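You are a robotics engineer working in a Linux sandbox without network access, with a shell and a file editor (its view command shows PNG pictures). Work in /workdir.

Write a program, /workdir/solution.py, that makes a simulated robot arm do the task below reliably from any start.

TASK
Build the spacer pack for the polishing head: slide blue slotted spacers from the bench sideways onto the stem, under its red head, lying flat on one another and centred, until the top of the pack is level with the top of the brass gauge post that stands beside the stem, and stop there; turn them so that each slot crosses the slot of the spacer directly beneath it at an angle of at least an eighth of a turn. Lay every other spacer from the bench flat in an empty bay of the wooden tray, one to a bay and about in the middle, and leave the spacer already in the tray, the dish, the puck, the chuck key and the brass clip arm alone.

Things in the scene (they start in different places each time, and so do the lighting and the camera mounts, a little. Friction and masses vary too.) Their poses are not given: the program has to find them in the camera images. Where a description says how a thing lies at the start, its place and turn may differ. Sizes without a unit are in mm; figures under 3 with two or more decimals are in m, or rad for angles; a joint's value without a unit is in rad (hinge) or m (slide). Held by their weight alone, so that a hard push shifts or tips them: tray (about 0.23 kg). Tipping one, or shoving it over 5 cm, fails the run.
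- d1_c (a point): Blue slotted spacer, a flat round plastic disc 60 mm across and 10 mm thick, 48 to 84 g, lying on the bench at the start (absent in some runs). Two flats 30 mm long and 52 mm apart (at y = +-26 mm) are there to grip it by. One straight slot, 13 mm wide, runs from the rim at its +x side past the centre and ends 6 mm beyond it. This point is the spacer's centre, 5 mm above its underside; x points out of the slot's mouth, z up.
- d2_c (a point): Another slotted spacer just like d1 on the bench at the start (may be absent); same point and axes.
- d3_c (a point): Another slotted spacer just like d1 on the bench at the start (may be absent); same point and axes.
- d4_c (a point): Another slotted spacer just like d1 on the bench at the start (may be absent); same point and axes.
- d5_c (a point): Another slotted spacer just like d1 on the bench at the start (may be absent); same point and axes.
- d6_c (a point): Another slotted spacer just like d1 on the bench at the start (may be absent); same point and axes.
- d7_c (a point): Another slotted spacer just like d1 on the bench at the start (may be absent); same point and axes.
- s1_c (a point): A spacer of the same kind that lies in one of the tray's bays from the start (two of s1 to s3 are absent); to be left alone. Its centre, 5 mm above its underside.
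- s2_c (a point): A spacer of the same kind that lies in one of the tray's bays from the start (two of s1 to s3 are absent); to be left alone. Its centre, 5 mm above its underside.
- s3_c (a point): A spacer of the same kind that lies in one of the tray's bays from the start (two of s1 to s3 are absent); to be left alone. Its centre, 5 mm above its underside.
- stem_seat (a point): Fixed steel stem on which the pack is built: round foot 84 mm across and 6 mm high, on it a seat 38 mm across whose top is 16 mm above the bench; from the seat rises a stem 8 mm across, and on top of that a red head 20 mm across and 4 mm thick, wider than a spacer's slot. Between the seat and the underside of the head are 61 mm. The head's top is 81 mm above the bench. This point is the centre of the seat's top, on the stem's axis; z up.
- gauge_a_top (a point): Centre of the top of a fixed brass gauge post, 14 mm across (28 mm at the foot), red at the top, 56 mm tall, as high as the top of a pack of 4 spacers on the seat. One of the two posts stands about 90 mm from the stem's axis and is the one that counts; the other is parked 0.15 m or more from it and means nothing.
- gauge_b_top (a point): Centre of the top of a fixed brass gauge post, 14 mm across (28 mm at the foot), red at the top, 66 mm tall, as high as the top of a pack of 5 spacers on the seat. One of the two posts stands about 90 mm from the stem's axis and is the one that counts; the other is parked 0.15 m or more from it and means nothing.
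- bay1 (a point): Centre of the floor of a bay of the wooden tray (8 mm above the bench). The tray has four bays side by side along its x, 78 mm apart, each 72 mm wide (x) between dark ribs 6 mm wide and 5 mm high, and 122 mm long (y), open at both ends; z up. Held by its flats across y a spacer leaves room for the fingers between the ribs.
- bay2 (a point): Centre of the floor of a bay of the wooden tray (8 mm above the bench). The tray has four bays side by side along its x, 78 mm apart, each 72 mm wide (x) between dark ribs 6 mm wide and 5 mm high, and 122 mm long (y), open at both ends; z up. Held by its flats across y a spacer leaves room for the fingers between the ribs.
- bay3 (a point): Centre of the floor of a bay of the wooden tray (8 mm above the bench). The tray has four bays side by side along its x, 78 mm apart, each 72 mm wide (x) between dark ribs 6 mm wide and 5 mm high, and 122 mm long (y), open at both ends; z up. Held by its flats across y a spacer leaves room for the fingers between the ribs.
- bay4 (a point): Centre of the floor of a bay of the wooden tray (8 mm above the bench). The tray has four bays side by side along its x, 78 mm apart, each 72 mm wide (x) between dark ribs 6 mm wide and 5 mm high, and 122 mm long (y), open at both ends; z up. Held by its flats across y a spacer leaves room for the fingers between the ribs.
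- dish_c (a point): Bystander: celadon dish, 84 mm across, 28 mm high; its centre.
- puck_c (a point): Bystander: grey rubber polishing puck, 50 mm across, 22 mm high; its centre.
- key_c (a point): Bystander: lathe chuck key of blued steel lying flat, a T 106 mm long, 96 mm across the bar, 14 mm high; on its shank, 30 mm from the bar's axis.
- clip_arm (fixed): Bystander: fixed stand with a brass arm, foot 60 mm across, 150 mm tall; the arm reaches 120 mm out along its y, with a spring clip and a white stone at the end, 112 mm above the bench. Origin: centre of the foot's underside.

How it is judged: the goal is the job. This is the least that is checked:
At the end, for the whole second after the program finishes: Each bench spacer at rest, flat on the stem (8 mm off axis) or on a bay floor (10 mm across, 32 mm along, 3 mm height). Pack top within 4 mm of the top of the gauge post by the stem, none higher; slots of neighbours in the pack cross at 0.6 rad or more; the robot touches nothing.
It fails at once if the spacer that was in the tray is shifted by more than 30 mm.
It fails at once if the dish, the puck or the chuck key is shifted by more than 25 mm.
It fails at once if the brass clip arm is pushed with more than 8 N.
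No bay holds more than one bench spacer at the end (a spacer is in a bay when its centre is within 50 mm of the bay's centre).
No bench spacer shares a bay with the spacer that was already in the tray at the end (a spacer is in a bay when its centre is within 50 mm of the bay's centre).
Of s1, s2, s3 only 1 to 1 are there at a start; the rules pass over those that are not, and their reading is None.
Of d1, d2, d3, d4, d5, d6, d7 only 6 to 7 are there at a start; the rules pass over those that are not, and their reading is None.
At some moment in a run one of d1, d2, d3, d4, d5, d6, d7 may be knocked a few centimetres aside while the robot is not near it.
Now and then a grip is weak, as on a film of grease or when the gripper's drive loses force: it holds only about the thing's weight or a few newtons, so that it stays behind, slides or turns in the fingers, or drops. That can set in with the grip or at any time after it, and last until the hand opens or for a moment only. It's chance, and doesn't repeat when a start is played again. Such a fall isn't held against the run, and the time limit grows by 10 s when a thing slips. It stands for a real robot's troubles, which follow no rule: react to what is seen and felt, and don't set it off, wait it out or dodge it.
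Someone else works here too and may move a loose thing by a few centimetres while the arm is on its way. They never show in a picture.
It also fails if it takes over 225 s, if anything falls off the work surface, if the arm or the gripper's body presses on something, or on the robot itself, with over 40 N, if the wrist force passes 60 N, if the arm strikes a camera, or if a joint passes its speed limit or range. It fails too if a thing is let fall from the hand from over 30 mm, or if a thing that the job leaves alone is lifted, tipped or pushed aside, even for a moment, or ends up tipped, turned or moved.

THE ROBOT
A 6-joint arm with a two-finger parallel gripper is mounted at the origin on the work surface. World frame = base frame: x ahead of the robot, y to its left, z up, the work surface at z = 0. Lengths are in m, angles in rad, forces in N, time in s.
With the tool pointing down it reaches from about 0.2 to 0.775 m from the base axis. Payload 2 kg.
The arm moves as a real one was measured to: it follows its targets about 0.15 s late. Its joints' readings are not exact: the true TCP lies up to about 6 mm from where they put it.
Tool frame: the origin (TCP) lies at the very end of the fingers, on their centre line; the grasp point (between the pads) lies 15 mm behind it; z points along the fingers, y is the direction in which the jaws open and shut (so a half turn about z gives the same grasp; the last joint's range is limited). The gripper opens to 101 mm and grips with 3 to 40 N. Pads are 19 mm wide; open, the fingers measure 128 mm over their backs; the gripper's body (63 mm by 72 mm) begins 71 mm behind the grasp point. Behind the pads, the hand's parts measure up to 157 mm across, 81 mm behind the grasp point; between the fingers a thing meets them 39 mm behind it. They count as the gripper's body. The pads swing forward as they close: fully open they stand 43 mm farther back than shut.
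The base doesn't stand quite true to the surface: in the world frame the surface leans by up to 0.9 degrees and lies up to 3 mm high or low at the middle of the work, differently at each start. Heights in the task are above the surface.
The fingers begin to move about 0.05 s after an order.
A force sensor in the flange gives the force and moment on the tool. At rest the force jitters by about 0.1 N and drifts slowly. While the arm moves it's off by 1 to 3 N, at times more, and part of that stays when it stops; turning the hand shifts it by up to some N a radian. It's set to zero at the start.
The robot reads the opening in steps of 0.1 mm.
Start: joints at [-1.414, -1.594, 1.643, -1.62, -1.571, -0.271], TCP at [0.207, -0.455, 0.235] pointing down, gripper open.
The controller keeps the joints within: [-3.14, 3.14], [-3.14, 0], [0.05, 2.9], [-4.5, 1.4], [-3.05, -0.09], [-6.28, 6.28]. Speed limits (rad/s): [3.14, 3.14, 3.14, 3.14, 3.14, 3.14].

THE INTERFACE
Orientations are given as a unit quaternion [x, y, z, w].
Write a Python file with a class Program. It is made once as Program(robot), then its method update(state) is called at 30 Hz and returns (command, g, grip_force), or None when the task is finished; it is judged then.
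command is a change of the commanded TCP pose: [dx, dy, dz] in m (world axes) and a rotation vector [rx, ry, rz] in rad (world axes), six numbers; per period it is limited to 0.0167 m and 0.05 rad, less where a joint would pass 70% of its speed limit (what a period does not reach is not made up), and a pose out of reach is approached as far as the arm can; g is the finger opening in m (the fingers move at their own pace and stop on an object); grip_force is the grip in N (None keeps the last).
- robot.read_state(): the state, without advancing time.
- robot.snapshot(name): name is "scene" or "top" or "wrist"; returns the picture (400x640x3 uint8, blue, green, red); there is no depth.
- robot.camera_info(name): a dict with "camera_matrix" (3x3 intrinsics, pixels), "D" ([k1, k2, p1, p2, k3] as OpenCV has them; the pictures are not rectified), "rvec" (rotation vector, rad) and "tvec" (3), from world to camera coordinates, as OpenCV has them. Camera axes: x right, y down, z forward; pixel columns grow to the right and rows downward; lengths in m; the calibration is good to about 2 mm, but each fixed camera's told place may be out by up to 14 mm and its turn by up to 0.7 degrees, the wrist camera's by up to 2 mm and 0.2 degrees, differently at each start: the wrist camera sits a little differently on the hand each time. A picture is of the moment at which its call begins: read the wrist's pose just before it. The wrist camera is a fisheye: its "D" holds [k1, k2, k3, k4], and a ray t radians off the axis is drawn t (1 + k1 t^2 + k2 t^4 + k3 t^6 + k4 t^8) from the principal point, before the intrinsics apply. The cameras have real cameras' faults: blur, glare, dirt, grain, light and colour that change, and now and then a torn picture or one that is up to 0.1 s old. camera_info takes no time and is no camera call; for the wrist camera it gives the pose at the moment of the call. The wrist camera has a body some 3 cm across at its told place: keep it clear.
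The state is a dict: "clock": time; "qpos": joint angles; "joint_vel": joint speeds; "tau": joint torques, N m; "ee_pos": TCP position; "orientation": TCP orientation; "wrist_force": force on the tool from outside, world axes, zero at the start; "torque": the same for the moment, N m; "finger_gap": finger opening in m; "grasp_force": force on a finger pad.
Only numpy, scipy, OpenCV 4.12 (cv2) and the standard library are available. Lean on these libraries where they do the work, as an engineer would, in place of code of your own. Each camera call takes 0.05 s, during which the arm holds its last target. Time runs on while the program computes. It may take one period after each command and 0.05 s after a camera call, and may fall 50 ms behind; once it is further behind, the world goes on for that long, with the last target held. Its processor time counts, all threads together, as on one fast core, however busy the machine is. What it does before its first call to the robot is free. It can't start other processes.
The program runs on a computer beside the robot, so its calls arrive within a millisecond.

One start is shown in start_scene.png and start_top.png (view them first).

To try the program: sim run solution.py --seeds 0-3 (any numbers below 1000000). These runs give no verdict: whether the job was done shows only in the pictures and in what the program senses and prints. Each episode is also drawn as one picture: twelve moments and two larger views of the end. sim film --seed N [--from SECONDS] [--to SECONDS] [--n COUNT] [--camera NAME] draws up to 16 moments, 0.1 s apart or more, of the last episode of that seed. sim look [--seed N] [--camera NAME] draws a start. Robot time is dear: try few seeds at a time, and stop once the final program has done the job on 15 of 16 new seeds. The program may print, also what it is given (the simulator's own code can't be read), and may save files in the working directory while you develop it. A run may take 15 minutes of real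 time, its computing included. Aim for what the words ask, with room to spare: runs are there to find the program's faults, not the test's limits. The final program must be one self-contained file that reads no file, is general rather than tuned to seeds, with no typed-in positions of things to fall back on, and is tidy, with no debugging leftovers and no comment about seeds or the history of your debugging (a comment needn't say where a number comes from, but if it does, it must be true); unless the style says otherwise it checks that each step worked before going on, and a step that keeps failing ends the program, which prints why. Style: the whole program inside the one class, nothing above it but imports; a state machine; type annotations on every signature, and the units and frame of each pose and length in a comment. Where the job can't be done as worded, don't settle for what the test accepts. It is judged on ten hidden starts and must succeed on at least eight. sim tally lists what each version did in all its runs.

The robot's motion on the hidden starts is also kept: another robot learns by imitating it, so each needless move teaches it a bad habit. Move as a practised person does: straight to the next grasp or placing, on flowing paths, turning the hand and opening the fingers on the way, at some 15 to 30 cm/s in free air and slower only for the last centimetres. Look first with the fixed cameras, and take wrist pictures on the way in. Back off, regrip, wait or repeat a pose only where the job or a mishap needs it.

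View /workdir/start_scene.png

View /workdir/start_top.png

```bash
cd /workdir; ls -la; sim --help; nproc; python3 -c "import sys,scipy,numpy,cv2;print(sys.version,scipy.__version__,numpy.__version__,cv2.__version__)"; pip list 2>/dev/null
```

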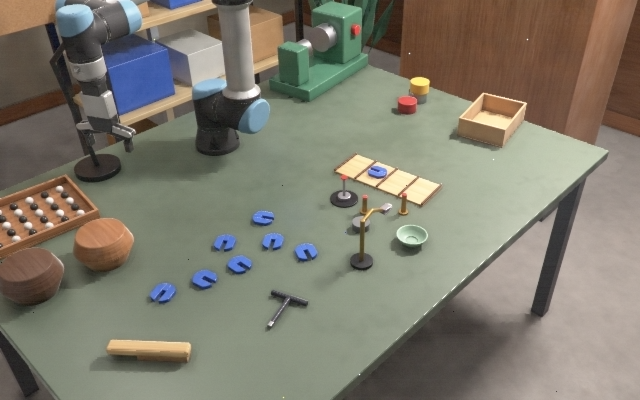

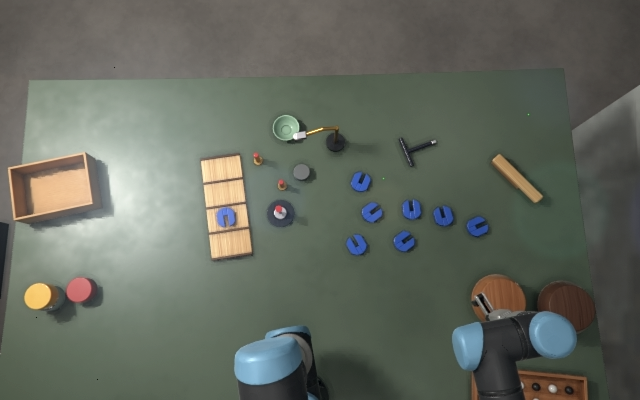

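```text
total 588
drwxr-xr-x  3 agent agent   4096 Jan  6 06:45 .
drwxr-xr-x 23 root  root    4096 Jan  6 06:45 ..
drwxr-xr-x  2 agent agent   4096 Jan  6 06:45 pics
-rw-r--r--  1 agent agent 325335 Jan  1  1970 start_scene.png
-rw-r--r--  1 agent agent 261214 Jan  1  1970 start_top.png
usage: sim [-h] {run,look,film,tally} ...

positional arguments:
  {run,look,film,tally}

options:
  -h, --help            show this help message and exit
4
3.13.15 (main, Aug  5 2026, 12:25:43) [GCC 15.3.0] 1.16.1 2.3.5 4.12.0
```

```bash
cd /workdir; for c in run look film tally; do sim $c --help; done; ls pics; sim tally
```

```text
usage: sim run [-h] [--seeds SEEDS] [--film] program

positional arguments:
  program

options:
  -h, --help     show this help message and exit
  --seeds SEEDS
  --film
usage: sim look [-h] [--seed SEED] [--camera CAMERA]

options:
  -h, --help       show this help message and exit
  --seed SEED
  --camera CAMERA
usage: sim film [-h] [--seed SEED] [--from START] [--to STOP] [--n N]
                [--camera CAMERA]

options:
  -h, --help       show this help message and exit
  --seed SEED
  --from START
  --to STOP
  --n N
  --camera CAMERA
usage: sim tally [-h] [program]

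positional arguments:
  program

options:
  -h, --help  show this help message and exit
no runs yet
```

```bash
cd /workdir; for s in 0 1 2 3; do sim look --seed $s; done; sim look --seed 0 --camera wrist; ls pics
```

```text
picture: /workdir/pics/look_1.png
picture: /workdir/pics/look_2.png
picture: /workdir/pics/look_3.png
picture: /workdir/pics/look_4.png
picture: /workdir/pics/look_5.png
look_1.png
look_2.png
look_3.png
look_4.png
look_5.png
```

View /workdir/pics/look_1.png

View /workdir/pics/look_2.png

View /workdir/pics/look_5.png

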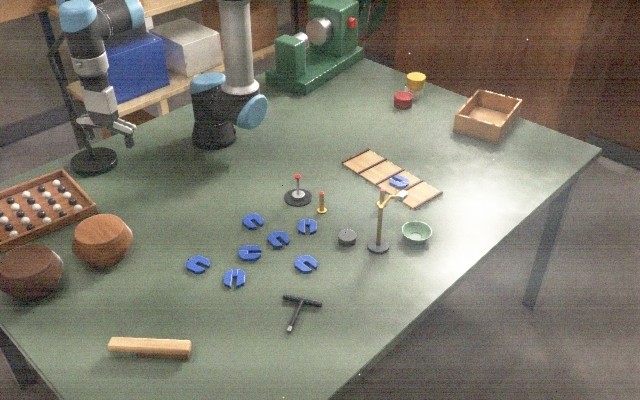

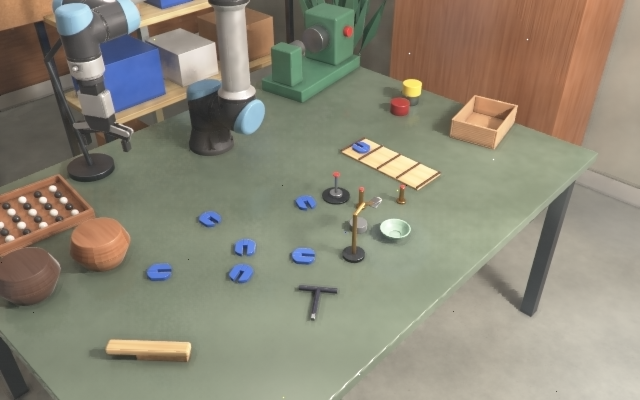

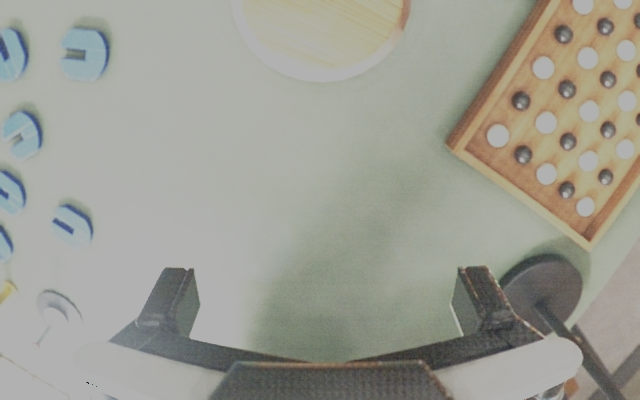

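```bash
cd /workdir; mkdir -p dev data; cat > dev/probe.py <<'E'
import numpy as np, cv2, pickle, time, os
class Program:
    def __init__(s, robot):
        s.r=robot
        d={'state':robot.read_state()}
        for n in ('scene','top','wrist'):
            d[n+'_info']=robot.camera_info(n)
            d[n]=[robot.snapshot(n) for _ in range(3)]
        d['state2']=robot.read_state()
        k=len([f for f in os.listdir('/workdir/data') if f.startswith('probe')])
        pickle.dump(d,open('/workdir/data/probe_%d_%d.pkl'%(k,os.getpid()),'wb'))
        print(d['state'],d['state2']['clock'])
        for n in ('scene','top','wrist'): print(n,d[n+'_info'])
        print([a for a in dir(robot) if not a.startswith('_')])
    def update(s,state):
        return None
E
time sim run dev/probe.py --seeds 0-1; ls data pics
```

```text
seed 0: ran (1.75 s)
  peaks (forces smoothed over 0.04 s; joint_speed as a share of its limit): {'wrist_N': 0.04, 'joint_speed': 0.0}
  printed:
    {'clock': 0.0, 'qpos': array([-1.414308, -1.5939  ,  1.643412, -1.6203  , -1.5708  , -0.27132 ]), 'joint_vel': array([-0.00019555, -0.00054373, -0.00151136, -0.00054294, -0.00170406,
            0.00023664]), 'tau': array([-1.32451724e-01, -2.11294169e+01, -2.25175308e+01, -2.42603507e+00,
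            1.41667352e-04,  8.68506581e-03]), 'ee_pos': array([ 0.20743433, -0.45492885,  0.23498797]), 'orientation': array([ 8.41093826e-01, -5.40889246e-01, -4.14123556e-06, -1.88604223e-06]), 'wrist_force': array([0., 0., 0.]), 'torque': array([-3.69365339e-05, -5.19708832e-04,  3.14377277e-04]), 'grasp_force': 0.0, 'finger_gap': 0.10076399999999999} 0.45
    scene {'camera_matrix': array([[601.4,   0. , 327.4],
           [  0. , 601.4, 202.9],
           [  0. ,   0. ,   1. ]]), 'D': array([0.0317, 0.    , 0.    , 0.    , 0.    ]), 'rvec': array([ 2.08272821,  0.82814255, -0.40515053]), 'tvec': array([-0.38946152, -0.19129592,  2.06738906])}
    top {'camera_matrix': array([[500.2,   0. , 316.6],
           [  0. , 500.2, 198.5],
           [  0. ,   0. ,   1. ]]), 'D': array([0.069, 0.   , 0.   , 0.   , 0.   ]), 'rvec': array([ 2.06988384, -2.12690449,  0.22868354]), 'tvec': array([-0.04932807,  0.59428555,  1.42213293])}
    wrist {'camera_matrix': array([[419.3,   0. , 319.5],
           [  0. , 419. , 199.5],
           [  0. ,   0. ,   1. ]]), 'D': array([-0.012,  0.   ,  0.   ,  0.   ]), 'rvec': array([-0.63381909,  2.91476334,  0.64083158]), 'tvec': array([0.0011367 , 0.3718246 , 0.62159921])}
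    ['Unreachable', 'camera_info', 'read_state', 'snapshot']
seed 1: ran (1.75 s)
  peaks (forces smoothed over 0.04 s; joint_speed as a share of its limit): {'wrist_N': 0.02, 'joint_speed': 0.0}
  printed:
    {'clock': 0.0, 'qpos': array([-1.414296, -1.5939  ,  1.6434  , -1.6203  , -1.5708  , -0.271296]), 'joint_vel': array([-0.00016283,  0.00027364, -0.00033357, -0.0007986 ,  0.0019963 ,
            0.00115691]), 'tau': array([ 2.76748790e-01, -2.14541345e+01, -2.24859745e+01, -2.41040478e+00,
            4.71770321e-02,  2.02109878e-02]), 'ee_pos': array([ 0.20744045, -0.45493055,  0.23499387]), 'orientation': array([ 8.41090580e-01, -5.40894293e-01, -1.49000324e-07,  2.59307091e-06]), 'wrist_force': array([0., 0., 0.]), 'torque': array([0.00602372, 0.00401558, 0.0022698 ]), 'grasp_force': 0.0, 'finger_gap': 0.10076399999999999} 0.45
    scene {'camera_matrix': array([[601.4,   0. , 327.4],
           [  0. , 601.4, 202.9],
           [  0. ,   0. ,   1. ]]), 'D': array([0.0317, 0.    , 0.    , 0.    , 0.    ]), 'rvec': array([ 2.06961976,  0.81228859, -0.41836555]), 'tvec': array([-0.39449682, -0.20047471,  2.05987355])}
    top {'camera_matrix': array([[500.2,   0. , 316.6],
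           [  0. , 500.2, 198.5],
           [  0. ,   0. ,   1. ]]), 'D': array([0.069, 0.   , 0.   , 0.   , 0.   ]), 'rvec': array([ 2.06391934, -2.1394754 ,  0.22126421]), 'tvec': array([-0.0177504 ,  0.57844014,  1.44442272])}
    wrist {'camera_matrix': array([[419.3,   0. , 319.5],
           [  0. , 419. , 199.5],
           [  0. ,   0. ,   1. ]]), 'D': array([-0.012,  0.   ,  0.   ,  0.   ]), 'rvec': array([-0.63381937,  2.9147632 ,  0.64083188]), 'tvec': array([0.00113615, 0.37182467, 0.62159828])}
    ['Unreachable', 'camera_info', 'read_state', 'snapshot']
2 run
data:
probe_0_1164.pkl
probe_1_1163.pkl

pics:
look_1.png
look_2.png
look_3.png
look_4.png
look_5.png

real	0m7.580s
user	0m0.031s
sys	0m0.012s
```

```bash
cd /workdir; rm data/*; cat > dev/probe.py <<'E'
import numpy as np, cv2, pickle, time, os
class Program:
    def __init__(s, robot):
        s.r=robot
        d={'state':robot.read_state()}
        for n in ('scene','top','wrist'):
            d[n+'_info']=robot.camera_info(n)
            d[n]=[robot.snapshot(n) for _ in range(3)]
        tag='%.5f'%abs(d['top_info']['tvec'][0]+d['top_info']['tvec'][2])
        pickle.dump(d,open('/workdir/data/probe_%s.pkl'%tag,'wb'))
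        print('TAG',tag)
    def update(s,state):
        return None
E
sim run dev/probe.py --seeds 0-23 | grep -E "^seed|TAG" | paste - - | awk '{gsub(":","",$2); print $2,$NF}' | while read s t; do mv data/probe_$t.pkl data/p$s.pkl; done; ls data
cat > dev/a.py <<'E'
import pickle,numpy as np,cv2
from scipy.spatial.transform import Rotation as R
np.set_printoptions(precision=4,suppress=True)
d=pickle.load(open('data/p0.pkl','rb'))
for n in ('scene','top','wrist'):
    i=d[n+'_info'];Rc=R.from_rotvec(i['rvec']).as_matrix();c=-Rc.T@i['tvec'];print(n,c,Rc)
Rt=R.from_quat(d['state']['orientation']).as_matrix()
print(Rt, Rt.T@(c-d['state']['ee_pos']), Rt.T@Rc.T)
for k,(n,crop) in enumerate([('top',(slice(70,300),slice(160,530)))]):
  for b in range(2):
    ims=[cv2.resize(pickle.load(open(f'data/p{s}.pkl','rb'))[n][0][crop],None,fx=1.4,fy=1.4) for s in range(b*12,b*12+12)]
    cv2.imwrite(f'pics/m{b}.png',np.vstack([np.hstack(ims[i:i+3]) for i in range(0,12,3)]))
ims=[cv2.resize(pickle.load(open(f'data/p{s}.pkl','rb'))['wrist'][0],None,fx=.6,fy=.6) for s in range(24)]
cv2.imwrite(f'pics/m2.png',np.vstack([np.hstack(ims[i:i+4]) for i in range(0,24,4)]))
E
python3 dev/a.py
```

```text
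p0.pkl
p1.pkl
p10.pkl
p11.pkl
p12.pkl
p13.pkl
p14.pkl
p15.pkl
p16.pkl
p17.pkl
p18.pkl
p19.pkl
p2.pkl
p20.pkl
p21.pkl
p22.pkl
p23.pkl
p3.pkl
p4.pkl
p5.pkl
p6.pkl
p7.pkl
p8.pkl
p9.pkl
scene [ 1.4895 -1.0332  1.0845] [[ 0.7298  0.6837  0.0082]
 [ 0.4131 -0.4314 -0.802 ]
 [-0.5448  0.5886 -0.5973]]
top [ 0.26   -0.0731  1.5183] [[-0.0259 -0.9996 -0.0112]
 [-0.9744  0.0277 -0.2232]
 [ 0.2234  0.0051 -0.9747]]
wrist [ 0.2492 -0.5439  0.4084] [[-0.9098 -0.4151 -0.0006]
 [-0.3771  0.8258  0.4193]
 [-0.1736  0.3817 -0.9078]]
[[ 0.4149 -0.9099 -0.    ]
 [-0.9099 -0.4149  0.    ]
 [-0.      0.     -1.    ]] [ 0.0982 -0.0011 -0.1734] [[ 0.0003 -0.9078 -0.4193]
 [ 1.      0.0005 -0.0004]
 [ 0.0006 -0.4193  0.9078]]
```

View /workdir/pics/m0.png

View /workdir/pics/m1.png

View /workdir/pics/m2.png

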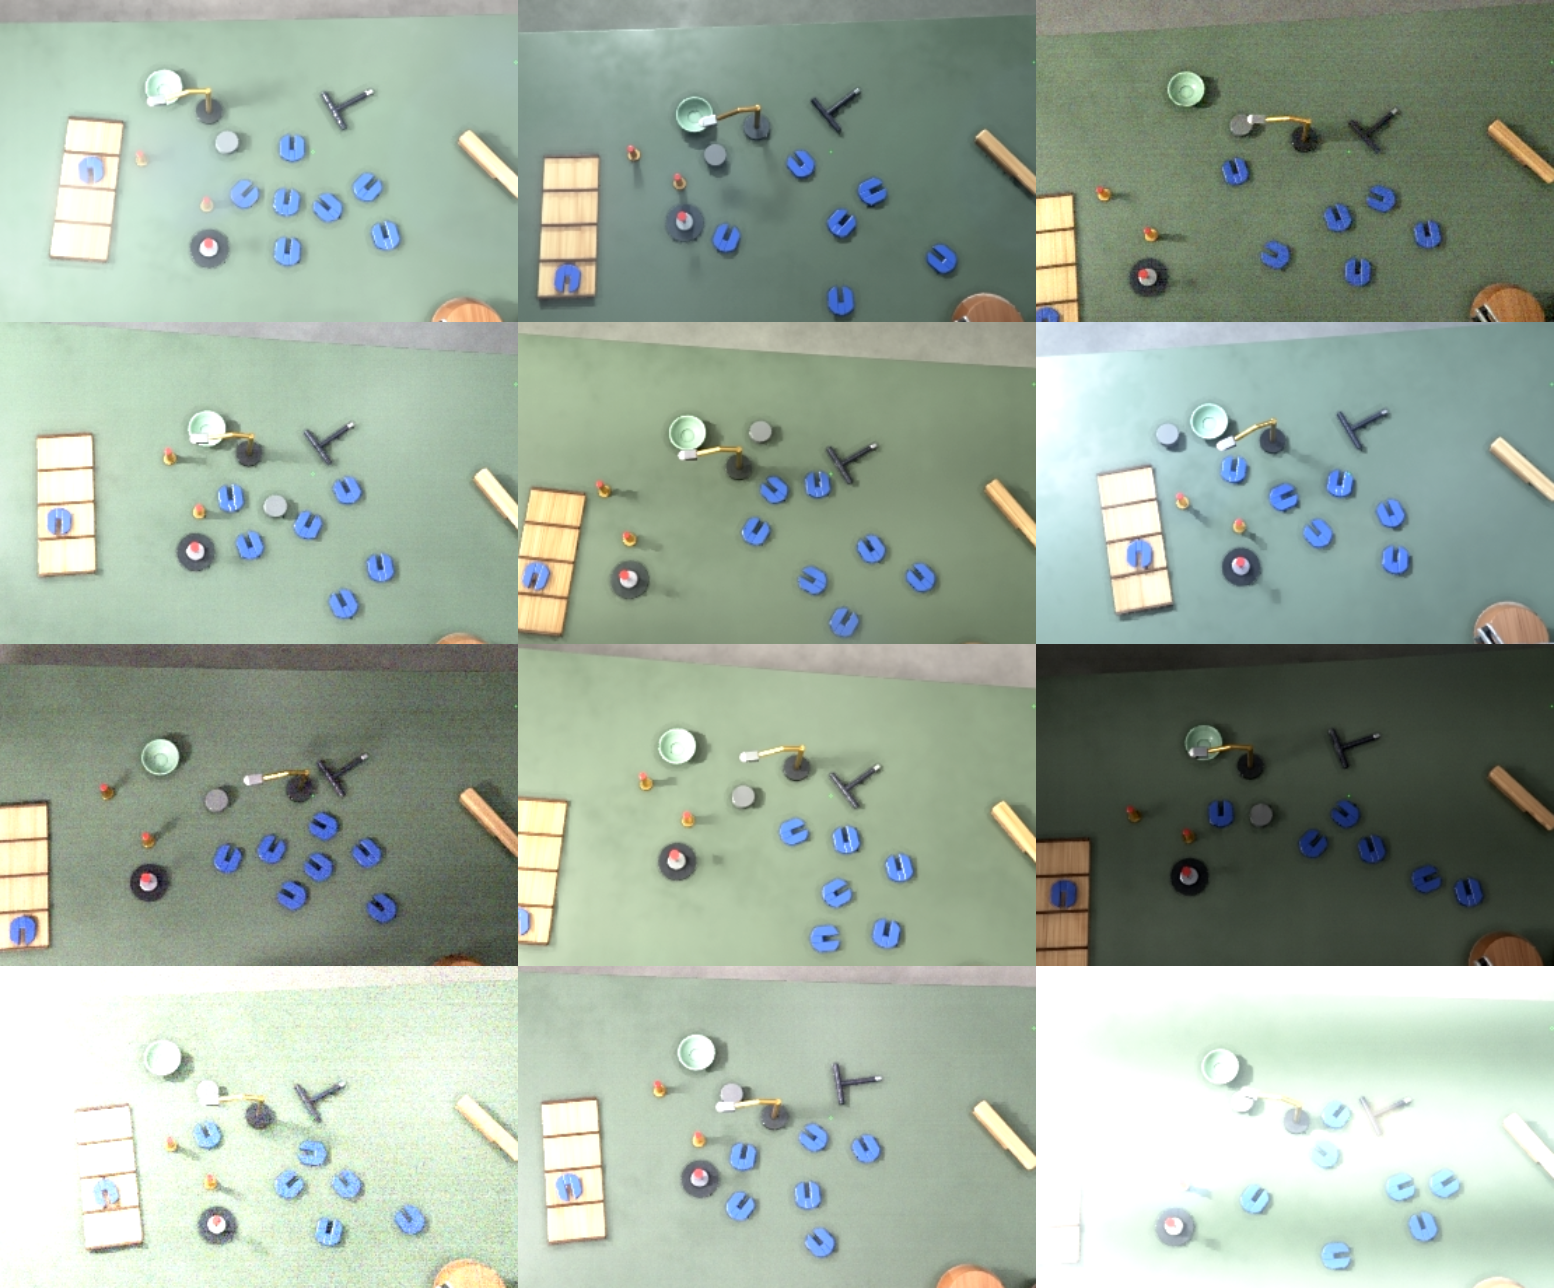

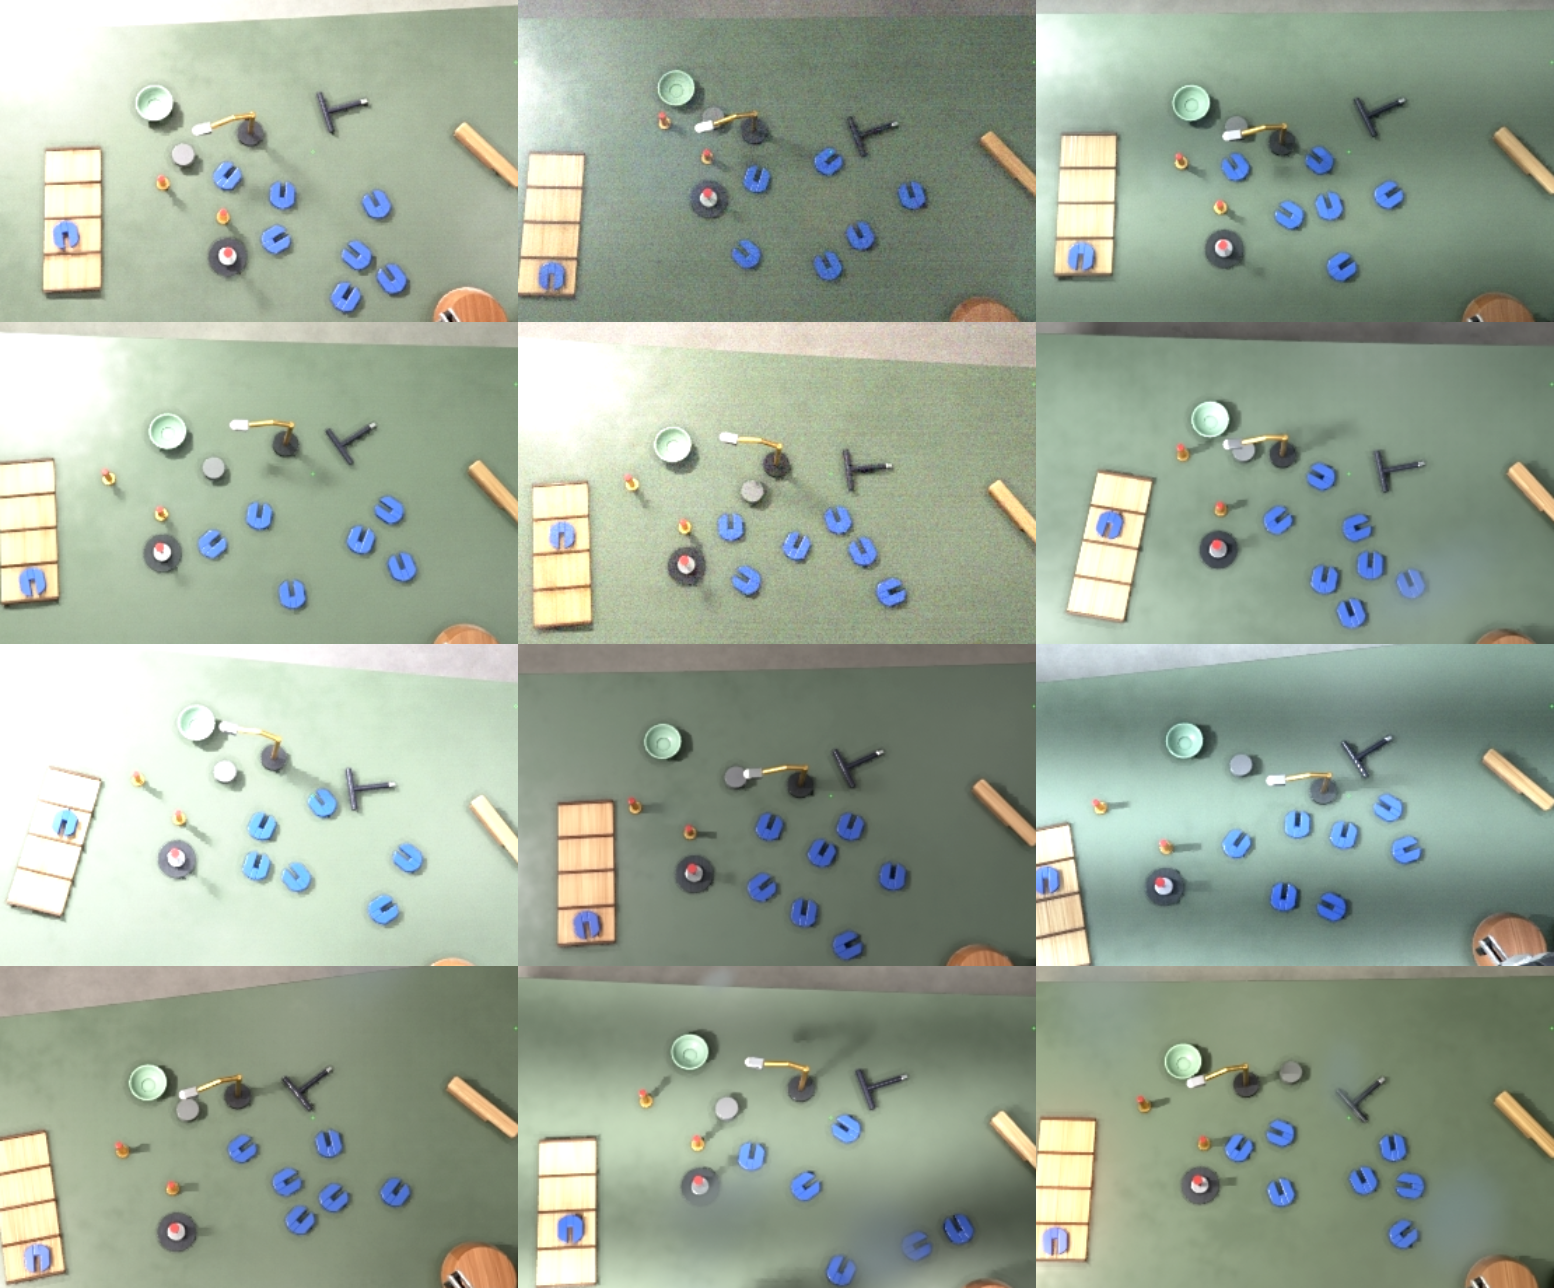

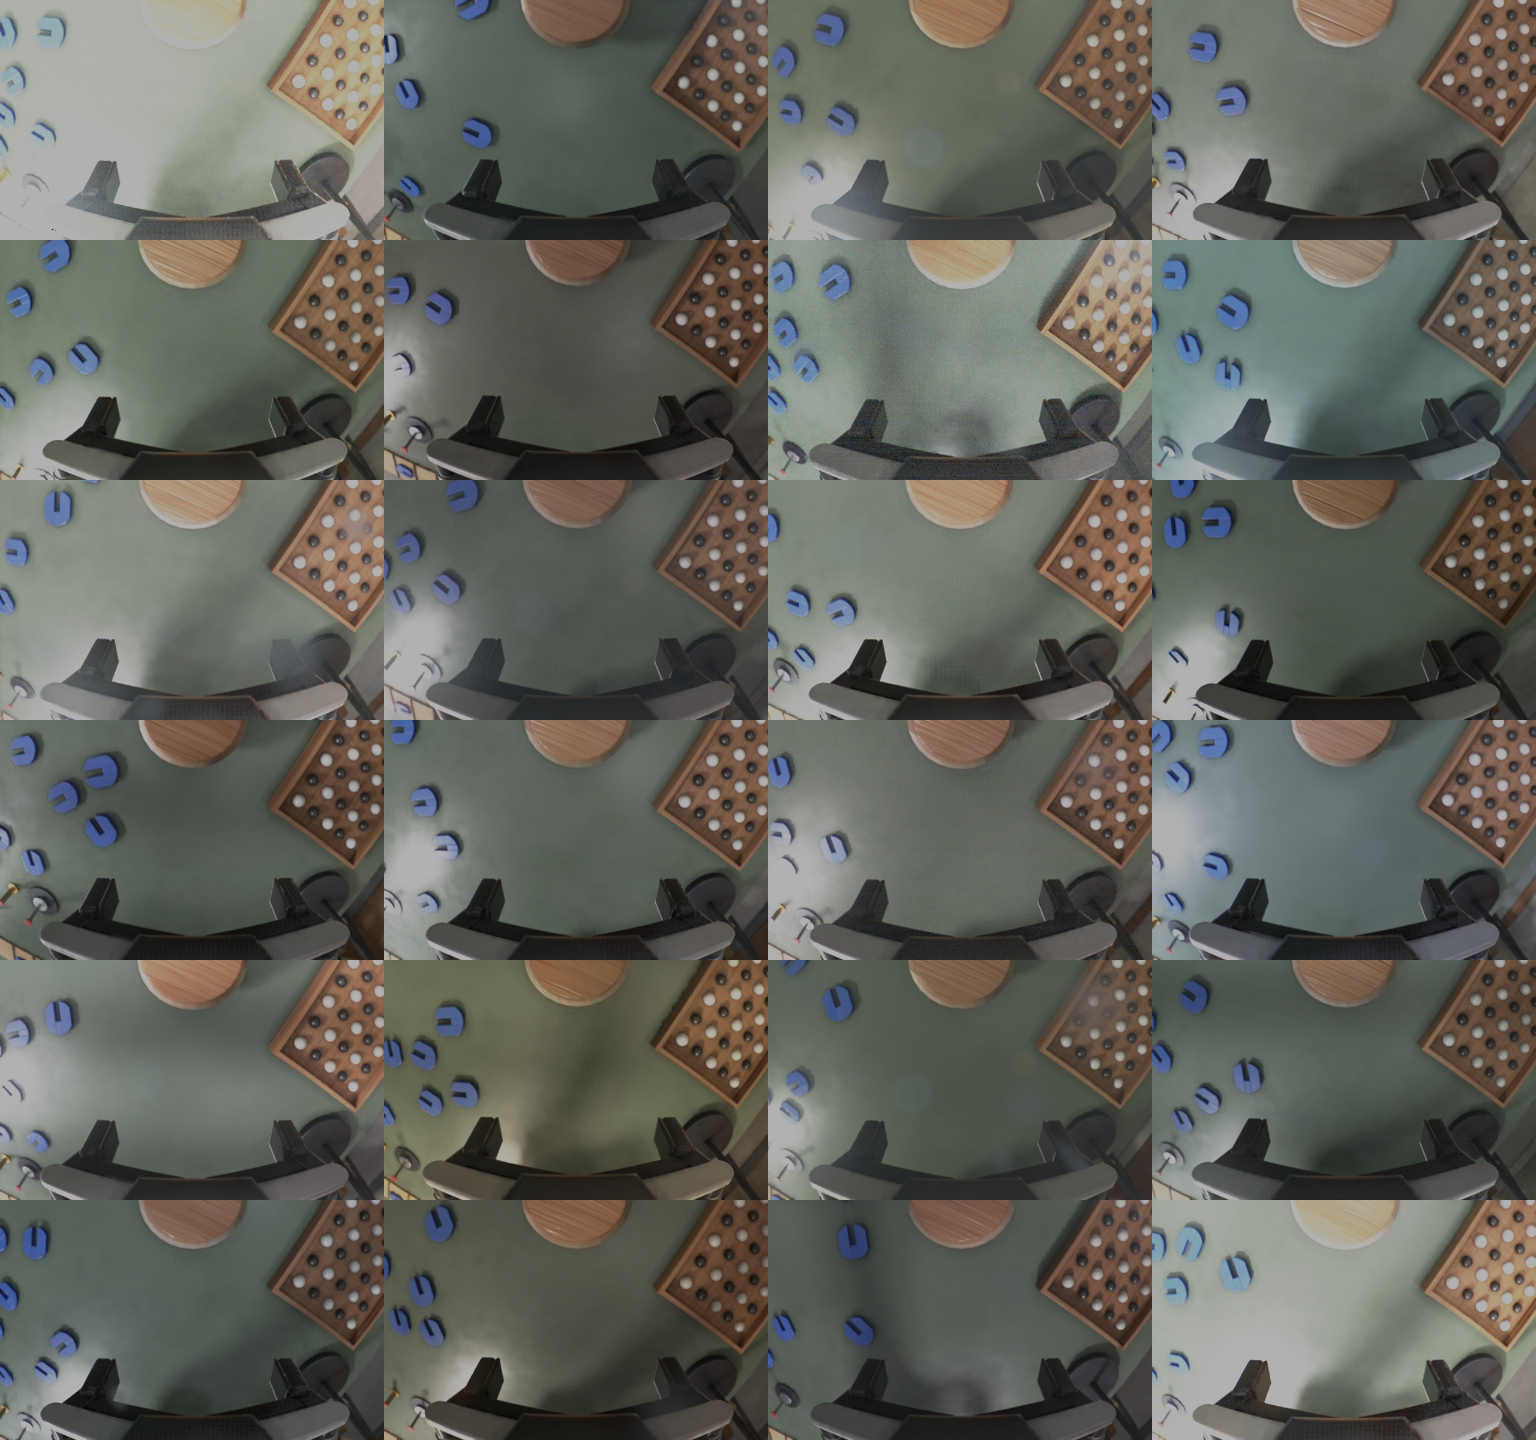

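```bash
cd /workdir; cat > dev/b.py <<'E'
import pickle,numpy as np,cv2
S=[0,2,5,6,8,9,11,13,16,18,20,22]
ims=[cv2.resize(np.median(pickle.load(open(f'data/p{s}.pkl','rb'))['scene'],axis=0).astype(np.uint8)[120:330,130:480],None,fx=1.5,fy=1.5,interpolation=cv2.INTER_CUBIC) for s in S]
cv2.imwrite(f'pics/m0.png',np.vstack([np.hstack(ims[i:i+3]) for i in range(0,12,3)]))
for s in range(24):
    d=pickle.load(open(f'data/p{s}.pkl','rb'))
    print(s,[[ (round(float(i.mean())),i.max()) for i in d[n]] for n in ('top','wrist')], [round(float(np.std(d[n][0].astype(float)-d[n][1])),1) for n in ('top','scene','wrist')])
E
python3 dev/b.py | sed 's/np.uint8//g'
```

View /workdir/pics/m0.png

```text
0 [[(179, (255)), (179, (255)), (179, (255))], [(154, (177)), (154, (177)), (154, (177))]] [0.8, 14.5, 2.2]
1 [[(110, (255)), (110, (255)), (110, (255))], [(79, (177)), (79, (177)), (79, (177))]] [1.0, 3.9, 1.6]
2 [[(111, (255)), (111, (255)), (111, (255))], [(101, (177)), (101, (177)), (96, (177))]] [10.3, 2.7, 0.5]
3 [[(173, (255)), (173, (255)), (173, (255))], [(100, (177)), (99, (177)), (98, (177))]] [3.6, 3.1, 0.7]
4 [[(138, (255)), (138, (255)), (138, (255))], [(99, (177)), (99, (177)), (99, (177))]] [10.7, 7.5, 0.8]
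5 [[(169, (255)), (169, (255)), (169, (255))], [(76, (177)), (76, (177)), (83, (177))]] [0.7, 9.4, 1.2]
6 [[(121, (255)), (121, (255)), (121, (255))], [(121, (177)), (129, (177)), (118, (177))]] [12.1, 3.8, 8.0]
7 [[(164, (255)), (164, (255)), (164, (255))], [(105, (177)), (102, (177)), (105, (177))]] [1.9, 1.1, 1.8]
8 [[(47, (255)), (48, (255)), (47, (255))], [(121, (177)), (118, (177)), (117, (177))]] [8.4, 0.3, 1.5]
9 [[(227, (255)), (227, (255)), (227, (255))], [(87, (177)), (87, (177)), (87, (177))]] [12.9, 2.0, 1.7]
10 [[(178, (255)), (178, (255)), (178, (255))], [(108, (177)), (108, (177)), (108, (177))]] [3.2, 1.5, 0.5]
11 [[(234, (255)), (234, (255)), (235, (255))], [(78, (177)), (75, (177)), (78, (177))]] [32.2, 0.3, 1.9]
12 [[(187, (255)), (187, (255)), (187, (255))], [(79, (177)), (78, (177)), (79, (177))]] [2.9, 1.3, 9.7]
13 [[(127, (255)), (127, (255)), (127, (255))], [(92, (177)), (92, (177)), (93, (177))]] [9.0, 2.0, 0.5]
14 [[(139, (255)), (139, (255)), (138, (255))], [(99, (177)), (98, (177)), (99, (177))]] [30.0, 22.2, 3.3]
15 [[(166, (255)), (165, (255)), (165, (255))], [(102, (177)), (102, (177)), (102, (177))]] [2.2, 2.8, 0.8]
16 [[(174, (255)), (174, (255)), (174, (255))], [(103, (177)), (98, (177)), (109, (177))]] [9.6, 2.1, 13.5]
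17 [[(145, (255)), (144, (255)), (146, (255))], [(83, (177)), (83, (177)), (80, (177))]] [8.7, 2.8, 4.1]
18 [[(216, (255)), (216, (255)), (216, (255))], [(84, (177)), (83, (177)), (84, (177))]] [2.1, 10.4, 1.2]
19 [[(117, (255)), (117, (255)), (117, (255))], [(80, (177)), (80, (177)), (80, (177))]] [0.8, 2.4, 8.6]
20 [[(156, (255)), (156, (255)), (156, (255))], [(81, (177)), (77, (177)), (78, (177))]] [52.9, 0.8, 1.7]
21 [[(145, (255)), (145, (255)), (145, (255))], [(73, (177)), (73, (177)), (73, (177))]] [2.5, 0.4, 2.3]
22 [[(144, (255)), (144, (255)), (144, (255))], [(75, (177)), (78, (177)), (72, (177))]] [36.8, 0.3, 1.2]
23 [[(136, (255)), (136, (255)), (136, (255))], [(135, (177)), (131, (177)), (132, (177))]] [0.8, 1.8, 1.7]
```

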